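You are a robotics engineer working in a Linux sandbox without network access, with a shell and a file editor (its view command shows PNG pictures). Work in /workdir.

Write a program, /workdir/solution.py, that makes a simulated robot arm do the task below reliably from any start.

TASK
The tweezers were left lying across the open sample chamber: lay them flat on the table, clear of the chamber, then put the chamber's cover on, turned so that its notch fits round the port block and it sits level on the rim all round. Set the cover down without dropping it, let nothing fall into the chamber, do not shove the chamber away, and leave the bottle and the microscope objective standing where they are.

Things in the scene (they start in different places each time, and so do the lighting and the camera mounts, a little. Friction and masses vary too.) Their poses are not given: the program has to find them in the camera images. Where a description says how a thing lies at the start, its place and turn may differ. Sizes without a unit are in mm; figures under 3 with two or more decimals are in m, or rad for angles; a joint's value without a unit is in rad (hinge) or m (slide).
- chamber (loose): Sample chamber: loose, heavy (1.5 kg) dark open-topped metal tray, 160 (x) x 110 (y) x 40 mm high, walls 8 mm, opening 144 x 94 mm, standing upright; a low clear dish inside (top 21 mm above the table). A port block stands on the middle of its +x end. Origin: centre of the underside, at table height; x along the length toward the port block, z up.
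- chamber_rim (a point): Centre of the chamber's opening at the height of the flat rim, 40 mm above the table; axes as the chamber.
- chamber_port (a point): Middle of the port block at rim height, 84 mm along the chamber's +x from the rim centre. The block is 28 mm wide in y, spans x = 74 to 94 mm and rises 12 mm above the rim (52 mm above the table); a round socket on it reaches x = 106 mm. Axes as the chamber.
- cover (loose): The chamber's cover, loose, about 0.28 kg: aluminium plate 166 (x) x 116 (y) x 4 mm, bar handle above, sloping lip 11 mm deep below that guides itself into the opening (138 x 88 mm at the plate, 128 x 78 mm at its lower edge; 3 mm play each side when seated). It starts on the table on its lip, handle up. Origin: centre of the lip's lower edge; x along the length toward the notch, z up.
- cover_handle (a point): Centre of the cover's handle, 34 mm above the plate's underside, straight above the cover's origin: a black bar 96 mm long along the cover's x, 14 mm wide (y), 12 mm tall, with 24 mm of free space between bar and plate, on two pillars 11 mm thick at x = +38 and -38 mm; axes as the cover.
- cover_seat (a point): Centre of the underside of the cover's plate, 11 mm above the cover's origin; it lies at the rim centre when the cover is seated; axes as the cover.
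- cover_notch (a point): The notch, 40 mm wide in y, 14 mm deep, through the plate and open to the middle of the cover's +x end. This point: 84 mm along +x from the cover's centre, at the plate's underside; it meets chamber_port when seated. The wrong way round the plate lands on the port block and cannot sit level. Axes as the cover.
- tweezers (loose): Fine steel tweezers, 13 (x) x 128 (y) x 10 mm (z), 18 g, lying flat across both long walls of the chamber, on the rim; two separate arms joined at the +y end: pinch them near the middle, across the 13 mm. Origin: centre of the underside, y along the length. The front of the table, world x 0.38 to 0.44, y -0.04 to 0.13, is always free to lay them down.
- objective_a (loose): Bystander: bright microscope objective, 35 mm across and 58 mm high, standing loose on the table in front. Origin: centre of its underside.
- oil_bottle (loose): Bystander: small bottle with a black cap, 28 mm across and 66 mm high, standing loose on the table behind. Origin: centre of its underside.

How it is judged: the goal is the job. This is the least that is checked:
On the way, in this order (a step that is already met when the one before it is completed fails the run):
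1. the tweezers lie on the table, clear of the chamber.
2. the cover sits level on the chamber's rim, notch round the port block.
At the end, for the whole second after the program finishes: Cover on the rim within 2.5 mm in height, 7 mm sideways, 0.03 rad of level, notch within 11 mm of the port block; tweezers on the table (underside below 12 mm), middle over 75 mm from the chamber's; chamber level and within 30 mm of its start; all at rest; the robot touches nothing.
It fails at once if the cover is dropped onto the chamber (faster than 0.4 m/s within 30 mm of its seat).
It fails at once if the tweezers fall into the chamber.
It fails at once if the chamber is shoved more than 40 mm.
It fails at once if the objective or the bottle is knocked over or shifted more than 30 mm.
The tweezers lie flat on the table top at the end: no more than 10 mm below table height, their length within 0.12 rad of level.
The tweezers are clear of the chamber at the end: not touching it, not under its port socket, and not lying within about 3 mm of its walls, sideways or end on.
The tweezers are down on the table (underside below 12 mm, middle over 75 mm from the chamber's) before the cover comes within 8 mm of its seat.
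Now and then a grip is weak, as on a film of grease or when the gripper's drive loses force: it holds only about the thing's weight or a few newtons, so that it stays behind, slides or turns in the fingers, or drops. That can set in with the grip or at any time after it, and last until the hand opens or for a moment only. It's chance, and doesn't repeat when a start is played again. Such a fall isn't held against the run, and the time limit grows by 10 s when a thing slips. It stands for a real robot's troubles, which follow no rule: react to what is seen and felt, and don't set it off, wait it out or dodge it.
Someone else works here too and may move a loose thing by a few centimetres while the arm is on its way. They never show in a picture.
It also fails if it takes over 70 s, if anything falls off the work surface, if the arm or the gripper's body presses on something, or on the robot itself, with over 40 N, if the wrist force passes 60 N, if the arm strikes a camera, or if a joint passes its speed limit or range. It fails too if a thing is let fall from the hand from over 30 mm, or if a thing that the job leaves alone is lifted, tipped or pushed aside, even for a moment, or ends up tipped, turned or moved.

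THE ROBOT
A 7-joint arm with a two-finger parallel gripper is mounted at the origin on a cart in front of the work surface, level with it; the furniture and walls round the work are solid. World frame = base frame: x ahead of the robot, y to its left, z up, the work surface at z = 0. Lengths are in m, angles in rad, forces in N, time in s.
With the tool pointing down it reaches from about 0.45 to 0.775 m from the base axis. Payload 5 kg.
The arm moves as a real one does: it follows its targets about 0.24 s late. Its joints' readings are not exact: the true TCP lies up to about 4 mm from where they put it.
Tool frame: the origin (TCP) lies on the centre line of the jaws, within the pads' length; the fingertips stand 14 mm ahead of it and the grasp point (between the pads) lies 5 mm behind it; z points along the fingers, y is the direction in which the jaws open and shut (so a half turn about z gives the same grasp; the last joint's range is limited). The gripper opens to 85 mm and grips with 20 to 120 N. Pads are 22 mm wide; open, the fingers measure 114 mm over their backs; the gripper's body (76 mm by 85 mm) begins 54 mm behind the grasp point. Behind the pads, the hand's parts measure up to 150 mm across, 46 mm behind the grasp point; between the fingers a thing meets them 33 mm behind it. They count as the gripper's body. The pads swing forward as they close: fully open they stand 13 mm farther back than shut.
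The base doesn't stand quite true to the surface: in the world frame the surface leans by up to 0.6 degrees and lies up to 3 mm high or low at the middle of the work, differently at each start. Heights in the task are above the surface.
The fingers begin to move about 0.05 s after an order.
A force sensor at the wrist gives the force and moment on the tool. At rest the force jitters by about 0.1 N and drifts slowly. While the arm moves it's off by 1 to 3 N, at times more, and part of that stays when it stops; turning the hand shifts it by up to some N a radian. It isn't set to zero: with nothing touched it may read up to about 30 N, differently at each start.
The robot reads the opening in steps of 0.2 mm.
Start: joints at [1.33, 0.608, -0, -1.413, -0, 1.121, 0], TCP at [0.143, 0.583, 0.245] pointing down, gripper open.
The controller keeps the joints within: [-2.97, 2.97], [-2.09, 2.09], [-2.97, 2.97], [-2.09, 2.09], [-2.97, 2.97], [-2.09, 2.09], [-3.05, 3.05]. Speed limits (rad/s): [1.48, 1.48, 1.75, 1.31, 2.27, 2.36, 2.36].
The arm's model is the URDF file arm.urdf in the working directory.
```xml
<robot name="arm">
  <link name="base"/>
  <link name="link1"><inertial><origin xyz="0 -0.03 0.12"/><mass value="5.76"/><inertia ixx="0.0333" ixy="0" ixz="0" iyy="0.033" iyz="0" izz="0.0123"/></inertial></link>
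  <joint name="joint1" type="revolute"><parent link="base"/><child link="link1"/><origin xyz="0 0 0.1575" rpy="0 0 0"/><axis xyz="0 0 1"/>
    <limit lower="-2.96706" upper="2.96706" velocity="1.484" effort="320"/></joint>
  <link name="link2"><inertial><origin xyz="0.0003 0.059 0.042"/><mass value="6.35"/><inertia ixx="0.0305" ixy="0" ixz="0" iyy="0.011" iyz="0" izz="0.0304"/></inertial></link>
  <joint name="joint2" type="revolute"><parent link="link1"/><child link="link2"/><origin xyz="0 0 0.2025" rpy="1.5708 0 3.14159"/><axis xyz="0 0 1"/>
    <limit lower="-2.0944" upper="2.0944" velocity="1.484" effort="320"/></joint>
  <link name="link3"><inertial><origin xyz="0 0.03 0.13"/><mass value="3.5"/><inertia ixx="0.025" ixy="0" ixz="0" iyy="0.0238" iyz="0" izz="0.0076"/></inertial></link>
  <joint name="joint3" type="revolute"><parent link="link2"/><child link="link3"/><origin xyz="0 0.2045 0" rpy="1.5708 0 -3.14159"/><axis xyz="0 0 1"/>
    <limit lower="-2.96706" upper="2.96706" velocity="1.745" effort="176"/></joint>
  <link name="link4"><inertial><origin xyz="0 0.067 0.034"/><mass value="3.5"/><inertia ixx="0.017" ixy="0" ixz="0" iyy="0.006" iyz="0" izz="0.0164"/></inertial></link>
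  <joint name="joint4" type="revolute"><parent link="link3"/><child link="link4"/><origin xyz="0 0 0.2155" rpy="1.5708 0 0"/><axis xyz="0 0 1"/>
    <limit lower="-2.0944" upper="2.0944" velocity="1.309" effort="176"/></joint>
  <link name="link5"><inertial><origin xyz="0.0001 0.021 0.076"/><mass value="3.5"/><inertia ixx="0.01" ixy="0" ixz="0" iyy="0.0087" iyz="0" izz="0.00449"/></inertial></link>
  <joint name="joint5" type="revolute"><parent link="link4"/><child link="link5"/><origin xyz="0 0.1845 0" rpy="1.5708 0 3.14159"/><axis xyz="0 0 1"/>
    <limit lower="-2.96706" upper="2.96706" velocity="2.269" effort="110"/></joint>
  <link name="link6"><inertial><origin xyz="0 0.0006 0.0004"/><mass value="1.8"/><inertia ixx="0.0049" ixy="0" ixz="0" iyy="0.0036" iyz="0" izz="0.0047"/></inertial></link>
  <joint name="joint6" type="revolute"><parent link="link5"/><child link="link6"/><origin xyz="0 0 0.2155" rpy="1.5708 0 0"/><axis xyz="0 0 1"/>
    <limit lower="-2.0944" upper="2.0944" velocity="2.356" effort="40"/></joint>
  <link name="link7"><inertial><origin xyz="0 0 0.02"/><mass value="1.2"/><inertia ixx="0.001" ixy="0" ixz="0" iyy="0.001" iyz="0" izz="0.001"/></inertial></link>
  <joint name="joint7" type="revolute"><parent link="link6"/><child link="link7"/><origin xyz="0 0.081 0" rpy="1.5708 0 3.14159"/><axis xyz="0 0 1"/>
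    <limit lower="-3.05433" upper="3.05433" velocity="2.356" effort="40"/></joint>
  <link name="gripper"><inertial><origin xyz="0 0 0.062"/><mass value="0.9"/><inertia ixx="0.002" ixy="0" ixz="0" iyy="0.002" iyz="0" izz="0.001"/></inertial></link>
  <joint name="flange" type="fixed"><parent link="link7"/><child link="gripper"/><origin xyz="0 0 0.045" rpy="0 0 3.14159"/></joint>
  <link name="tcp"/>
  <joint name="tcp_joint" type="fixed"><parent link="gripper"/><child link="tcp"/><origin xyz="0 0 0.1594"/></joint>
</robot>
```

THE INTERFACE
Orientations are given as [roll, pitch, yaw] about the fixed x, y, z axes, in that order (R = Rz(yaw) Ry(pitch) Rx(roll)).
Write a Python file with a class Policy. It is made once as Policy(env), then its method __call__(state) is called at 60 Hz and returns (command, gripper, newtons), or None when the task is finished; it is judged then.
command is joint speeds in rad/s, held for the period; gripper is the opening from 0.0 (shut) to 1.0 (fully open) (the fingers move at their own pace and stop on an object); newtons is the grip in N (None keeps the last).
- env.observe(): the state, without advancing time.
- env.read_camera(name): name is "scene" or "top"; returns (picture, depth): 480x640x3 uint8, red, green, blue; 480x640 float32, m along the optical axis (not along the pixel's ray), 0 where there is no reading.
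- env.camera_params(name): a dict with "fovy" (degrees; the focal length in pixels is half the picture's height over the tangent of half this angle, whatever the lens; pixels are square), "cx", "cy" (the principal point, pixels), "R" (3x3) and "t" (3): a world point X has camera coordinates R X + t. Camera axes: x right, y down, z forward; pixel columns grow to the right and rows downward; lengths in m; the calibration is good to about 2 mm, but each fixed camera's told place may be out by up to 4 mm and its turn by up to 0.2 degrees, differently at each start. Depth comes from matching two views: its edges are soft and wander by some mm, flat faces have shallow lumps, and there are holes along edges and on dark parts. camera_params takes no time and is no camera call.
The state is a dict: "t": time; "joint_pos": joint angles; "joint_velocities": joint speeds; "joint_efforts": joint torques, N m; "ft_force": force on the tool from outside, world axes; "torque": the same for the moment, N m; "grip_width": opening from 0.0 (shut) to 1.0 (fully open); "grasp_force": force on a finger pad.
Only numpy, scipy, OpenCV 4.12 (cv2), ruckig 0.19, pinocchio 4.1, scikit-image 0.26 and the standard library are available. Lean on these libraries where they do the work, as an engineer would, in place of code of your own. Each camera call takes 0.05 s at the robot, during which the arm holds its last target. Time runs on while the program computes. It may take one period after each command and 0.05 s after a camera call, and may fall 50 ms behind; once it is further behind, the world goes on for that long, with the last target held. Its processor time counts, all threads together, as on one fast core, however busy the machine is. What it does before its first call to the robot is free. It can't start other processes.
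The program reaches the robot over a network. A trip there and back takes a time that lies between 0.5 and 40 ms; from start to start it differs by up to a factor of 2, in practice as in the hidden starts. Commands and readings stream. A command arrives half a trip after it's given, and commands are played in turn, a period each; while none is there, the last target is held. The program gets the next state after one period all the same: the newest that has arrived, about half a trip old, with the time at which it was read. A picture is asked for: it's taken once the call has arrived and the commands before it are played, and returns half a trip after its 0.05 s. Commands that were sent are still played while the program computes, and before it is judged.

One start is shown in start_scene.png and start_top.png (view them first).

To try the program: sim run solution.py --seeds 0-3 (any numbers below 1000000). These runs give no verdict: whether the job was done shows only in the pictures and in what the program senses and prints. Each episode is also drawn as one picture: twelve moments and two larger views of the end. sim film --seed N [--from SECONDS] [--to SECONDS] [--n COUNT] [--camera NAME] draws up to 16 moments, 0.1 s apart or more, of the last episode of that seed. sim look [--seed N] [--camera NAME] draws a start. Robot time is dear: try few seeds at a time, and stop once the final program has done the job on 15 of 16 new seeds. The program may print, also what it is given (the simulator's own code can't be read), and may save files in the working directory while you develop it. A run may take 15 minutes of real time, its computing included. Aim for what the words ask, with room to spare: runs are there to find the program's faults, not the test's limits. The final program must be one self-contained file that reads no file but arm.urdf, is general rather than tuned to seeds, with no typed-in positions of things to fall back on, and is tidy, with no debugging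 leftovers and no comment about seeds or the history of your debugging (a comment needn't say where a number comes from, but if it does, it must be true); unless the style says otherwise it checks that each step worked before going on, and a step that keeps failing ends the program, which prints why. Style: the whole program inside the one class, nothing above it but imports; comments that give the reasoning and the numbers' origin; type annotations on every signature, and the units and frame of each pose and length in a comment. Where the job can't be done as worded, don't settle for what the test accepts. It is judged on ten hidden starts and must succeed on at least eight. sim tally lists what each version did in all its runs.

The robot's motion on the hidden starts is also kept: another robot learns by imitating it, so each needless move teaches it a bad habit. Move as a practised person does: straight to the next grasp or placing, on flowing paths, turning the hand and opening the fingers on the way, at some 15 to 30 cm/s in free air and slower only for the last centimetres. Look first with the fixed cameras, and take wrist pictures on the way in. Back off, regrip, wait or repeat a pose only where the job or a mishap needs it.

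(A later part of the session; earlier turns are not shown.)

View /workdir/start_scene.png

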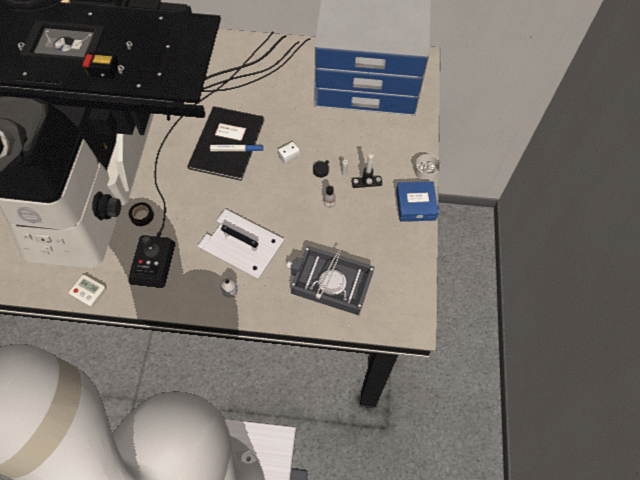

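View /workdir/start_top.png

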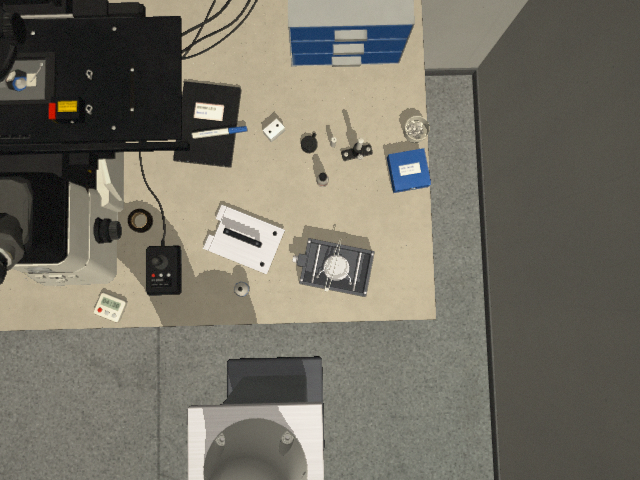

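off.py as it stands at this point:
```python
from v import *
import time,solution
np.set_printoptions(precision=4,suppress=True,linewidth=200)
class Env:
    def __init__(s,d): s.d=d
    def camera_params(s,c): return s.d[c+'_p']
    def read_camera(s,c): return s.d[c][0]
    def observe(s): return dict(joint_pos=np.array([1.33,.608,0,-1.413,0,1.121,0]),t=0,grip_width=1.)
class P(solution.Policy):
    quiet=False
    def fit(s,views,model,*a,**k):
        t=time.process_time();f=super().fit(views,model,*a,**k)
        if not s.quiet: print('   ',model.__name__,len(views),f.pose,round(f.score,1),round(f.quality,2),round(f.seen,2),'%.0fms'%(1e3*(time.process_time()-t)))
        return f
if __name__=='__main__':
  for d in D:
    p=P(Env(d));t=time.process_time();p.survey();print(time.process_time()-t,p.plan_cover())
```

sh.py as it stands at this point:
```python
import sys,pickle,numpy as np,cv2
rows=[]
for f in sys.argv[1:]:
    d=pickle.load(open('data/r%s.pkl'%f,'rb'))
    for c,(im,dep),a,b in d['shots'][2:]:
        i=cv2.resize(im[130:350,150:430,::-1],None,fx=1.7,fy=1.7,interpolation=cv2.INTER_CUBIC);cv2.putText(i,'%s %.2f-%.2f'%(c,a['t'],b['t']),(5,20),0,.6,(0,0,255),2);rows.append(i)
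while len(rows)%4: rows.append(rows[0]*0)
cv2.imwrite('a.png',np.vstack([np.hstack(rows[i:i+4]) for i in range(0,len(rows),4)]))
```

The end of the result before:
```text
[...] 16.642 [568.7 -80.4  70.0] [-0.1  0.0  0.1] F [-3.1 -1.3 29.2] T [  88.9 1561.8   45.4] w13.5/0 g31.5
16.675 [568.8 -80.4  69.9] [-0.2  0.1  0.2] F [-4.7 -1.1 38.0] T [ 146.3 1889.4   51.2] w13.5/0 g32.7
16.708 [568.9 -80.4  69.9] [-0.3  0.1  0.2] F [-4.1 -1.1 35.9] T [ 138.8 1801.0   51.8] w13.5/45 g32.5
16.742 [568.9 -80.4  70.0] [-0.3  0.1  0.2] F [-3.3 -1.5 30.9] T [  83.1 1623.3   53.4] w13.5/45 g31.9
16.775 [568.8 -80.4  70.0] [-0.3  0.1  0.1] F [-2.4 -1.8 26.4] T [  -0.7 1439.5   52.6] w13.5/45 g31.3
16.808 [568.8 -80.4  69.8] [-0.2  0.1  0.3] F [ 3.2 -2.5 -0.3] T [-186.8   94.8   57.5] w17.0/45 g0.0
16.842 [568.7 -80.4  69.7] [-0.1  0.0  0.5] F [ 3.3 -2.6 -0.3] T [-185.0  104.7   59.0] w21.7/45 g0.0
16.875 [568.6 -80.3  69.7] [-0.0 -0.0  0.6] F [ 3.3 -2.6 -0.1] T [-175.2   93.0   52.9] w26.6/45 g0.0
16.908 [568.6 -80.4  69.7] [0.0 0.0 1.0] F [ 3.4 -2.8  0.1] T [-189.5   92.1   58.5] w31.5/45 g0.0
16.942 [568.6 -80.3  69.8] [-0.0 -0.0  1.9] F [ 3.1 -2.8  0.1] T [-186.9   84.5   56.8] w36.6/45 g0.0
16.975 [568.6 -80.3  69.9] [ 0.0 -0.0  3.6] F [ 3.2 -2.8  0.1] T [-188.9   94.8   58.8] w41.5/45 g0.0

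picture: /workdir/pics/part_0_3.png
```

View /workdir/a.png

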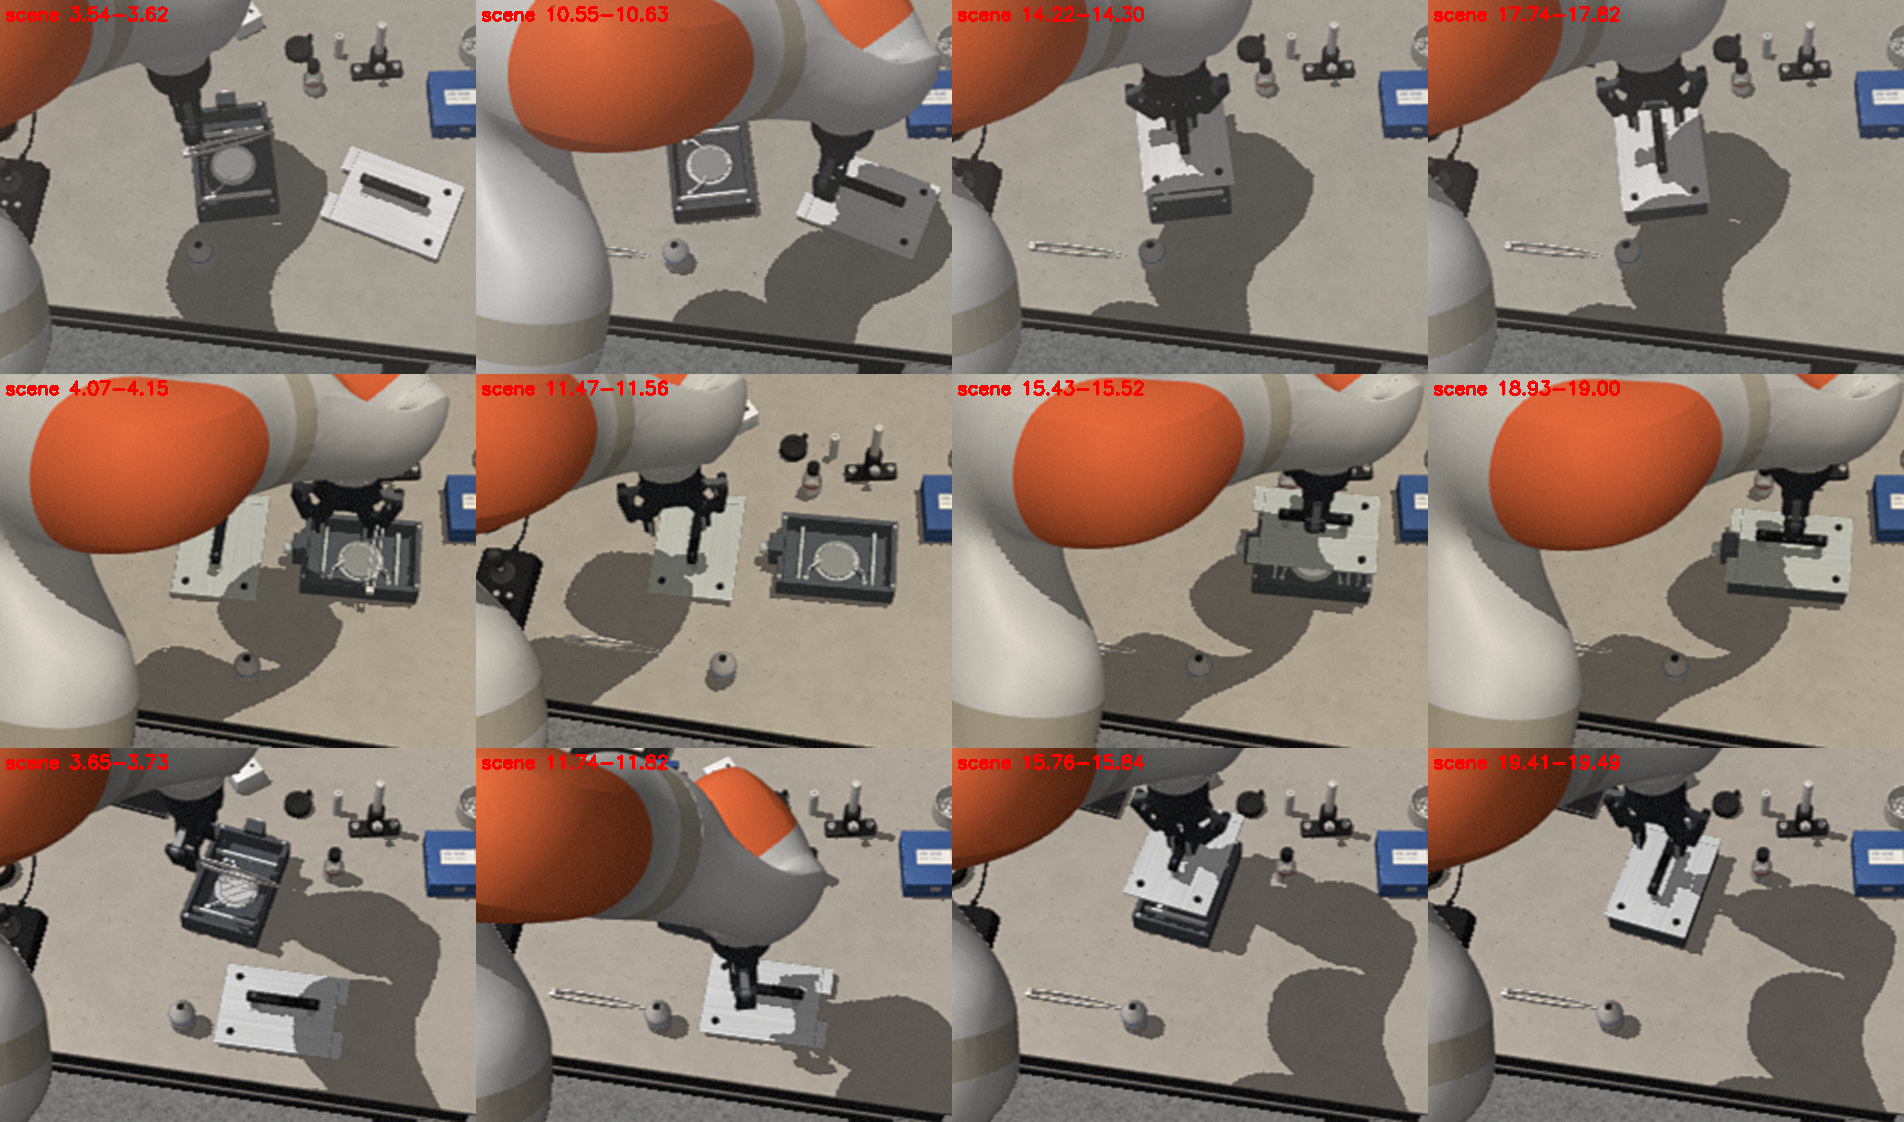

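```bash
cd /workdir; cat > rep.py <<'E'
from off import *
import sys
class REnv(Env):
    def __init__(s,d): s.d=d;s.i=0;s.st=d['log'][0][0]
    def read_camera(s,c):
        a=s.d['shots'][s.i];s.i+=1;s.st=a[3];assert a[0]==c;return a[1]
    def observe(s): return s.st
def mk(mode):
  class Q(P):
    quiet=True
    @staticmethod
    def contrasts(view,probes,frames):
        count = len(probes)
        points = np.c_[np.concatenate([probes[:, 0], probes[:, 1]]), np.ones(2 * count)].T.astype(np.float32)
        u, v, w = (view.projection @ frames).transpose(1, 0, 2).astype(np.float32) @ points
        light = cv2.remap(view.light, u / w, v / w, cv2.INTER_LINEAR, borderValue=np.nan)
        step = light[:, :count] - light[:, count:]
        if mode==0: return step/(abs(step)+.2)
        c=step/(abs(step)+.1*(light[:, :count] + light[:, count:])+.02)
        if mode==2 and count==113: c[:,:75]=np.maximum(c[:,:75],-.5*c[:,:75])
        return c
  return Q
def margin(p,v,model,pose,R=56):
    h=p.fit([v],model,pose,x=(8,2),y=(8,2),yaw=(.02,.02))
    o=max(p.fit([v],model,p.compose(pose,[a,b,0,0,0,0]),x=(14,3.5),y=(14,3.5),yaw=(.3,.06)).score for a in(-.036,0,.036) for b in(-.036,0,.036) if a or b)
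    return '%s S%3.0f/%3.0f q%.2f s%.2f'%((p.relative(pose,h.pose)[[0,1,5]]*1e3).round(1),h.score,o,h.quality,h.seen)
if __name__=='__main__':
 for f in sys.argv[1:]:
  d=pickle.load(open('data/r%s.pkl'%f,'rb'))
  for mode in(0,1,2):
    p=mk(mode)(REnv(d));p.survey();print(f,mode,len(p.cover_model(0)))
    v=p.look('scene');print('  ch',margin(p,v,p.chamber_model,p.chamber),'| tw',margin(p,p.fine_lines(v),p.tweezers_model,p.tweezers))
    v=p.look('scene');p.cover=p.follow(v,p.cover_model,p.cover,.3);print('  cv',margin(p,v,p.cover_model,p.cover))
    v=p.look('scene');c=p.chamber+[0,0,.082,0,0,0];print('  held',margin(p,v,p.cover_model,c),'| ch',margin(p,p.hide_cover(v,c),p.chamber_model,p.chamber))
    v=p.look('scene');print('  end',margin(p,v,p.cover_model,p.chamber+p.SEATED))
E
export OMP_NUM_THREADS=1 OPENBLAS_NUM_THREADS=1; python -c "
from off import *
p=P(Env(D[0]));print(len(p.cover_model(0)),len(p.edge([(-83, -58), (83, -58), (83, -20), (69, -20), (69, 20), (83, 20), (83, 58), (-83, 58), (-83, -58)],15,8)))"; sed -i 's/count==113/count==111/; s/:75/:73/g' rep.py; python rep.py 1329176 1339196 1352439
```

```text
113 75
1329176 0 113
  ch [ 0.5  0.9 -5. ] S 41/ 11 q0.44 s0.82 | tw [-1.9 -2.6 13.8] S 12/  2 q0.31 s0.65
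  cv [-0.   0.1 -2.5] S 30/  7 q0.46 s0.76
  held [ -1.   -1.  -13.7] S 30/ 17 q0.60 s0.56 | ch [1.3 1.6 2.5] S 10/  3 q0.47 s0.18
  end [  0.1   0.3 -15. ] S 40/ 22 q0.63 s0.69
1329176 1 113
  ch [ 0.2  1.1 -7.5] S 49/ 17 q0.51 s0.82 | tw [-1.7 -2.5 11.3] S 31/ 18 q0.60 s0.65
  cv [0.  0.1 0. ] S 34/ 10 q0.52 s0.76
  held [-1. -0. -5.] S 33/ 19 q0.64 s0.56 | ch [ 1.4  1.8 -1.3] S 13/  5 q0.57 s0.18
  end [ -0.1   0.2 -16.2] S 43/ 24 q0.67 s0.69
1329176 2 113
  ch [ 0.2  1.1 -7.5] S 49/ 17 q0.51 s0.82 | tw [-1.7 -2.5 11.3] S 31/ 18 q0.60 s0.65
  cv [0.  0.1 0. ] S 34/ 10 q0.52 s0.76
  held [-1. -0. -5.] S 33/ 19 q0.64 s0.56 | ch [ 1.4  1.8 -1.3] S 13/  5 q0.57 s0.18
  end [ -0.1   0.2 -16.2] S 43/ 24 q0.67 s0.69
1339196 0 113
  ch [-0.1 -1.6 -5. ] S 48/ 17 q0.52 s0.79 | tw [ -0.3   0.5 -27.5] S 19/ 11 q0.42 s0.62
  cv [0.  0.4 1.3] S 33/ 15 q0.56 s0.66
  held [ 2.9 -1.5 -7.5] S 42/ 13 q0.56 s0.85 | ch [-0.1 -2.   5. ] S 19/  7 q0.46 s0.36
  end [ 0.4 -0.4 -2.5] S 48/ 15 q0.62 s0.85
1339196 1 113
  ch [-0.2 -1.5 -5. ] S 55/ 21 q0.58 s0.79 | tw [  0.1   0.5 -27.5] S 33/ 26 q0.66 s0.63
  cv [ 0.   0.4 -2.5] S 35/ 16 q0.59 s0.66
  held [  2.9  -1.6 -10. ] S 45/ 14 q0.59 s0.85 | ch [-0.4 -1.5 -2.5] S 26/ 10 q0.58 s0.37
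  end [ 0.2 -0.1 -5. ] S 52/ 17 q0.66 s0.85
1339196 2 113
  ch [-0.2 -1.5 -5. ] S 55/ 21 q0.58 s0.79 | tw [  0.1   0.5 -27.5] S 33/ 26 q0.66 s0.63
  cv [ 0.   0.4 -2.5] S 35/ 16 q0.59 s0.66
  held [  2.9  -1.6 -10. ] S 45/ 14 q0.59 s0.85 | ch [-0.4 -1.5 -2.5] S 26/ 10 q0.58 s0.37
  end [ 0.2 -0.1 -5. ] S 52/ 17 q0.66 s0.85
1352439 0 113
  ch [0.1 0.1 1.2] S 64/ 22 q0.61 s0.87 | tw [ -0.2   4.8 -10. ] S  8/  8 q0.24 s0.65
  cv [-0.1  0.1 -2.5] S 47/ 17 q0.65 s0.79
  held [ 3.6  2.7 -7.5] S 42/ 20 q0.73 s0.62 | ch [0.4 1.  3.8] S 24/ 16 q0.60 s0.32
  end [ 0.   0.3 -2.5] S 50/ 28 q0.74 s0.71
1352439 1 113
  ch [ 0.1  0.2 -2.5] S 69/ 22 q0.65 s0.87 | tw [ -0.5  -2.5 -15. ] S 21/ 17 q0.43 s0.70
  cv [ 0.1 -0.  -2.5] S 48/ 18 q0.66 s0.79
  held [ 3.5  2.6 -8.8] S 43/ 22 q0.73 s0.62 | ch [0.5 1.1 2.5] S 28/ 22 q0.70 s0.32
  end [-0.8  0.5 -5. ] S 50/ 30 q0.75 s0.71
1352439 2 113
  ch [ 0.1  0.2 -2.5] S 69/ 22 q0.65 s0.87 | tw [ -0.5  -2.5 -15. ] S 21/ 17 q0.43 s0.70
  cv [ 0.1 -0.  -2.5] S 48/ 18 q0.66 s0.79
  held [ 3.5  2.6 -8.8] S 43/ 22 q0.73 s0.62 | ch [0.5 1.1 2.5] S 28/ 22 q0.70 s0.32
  end [-0.8  0.5 -5. ] S 50/ 30 q0.75 s0.71
```

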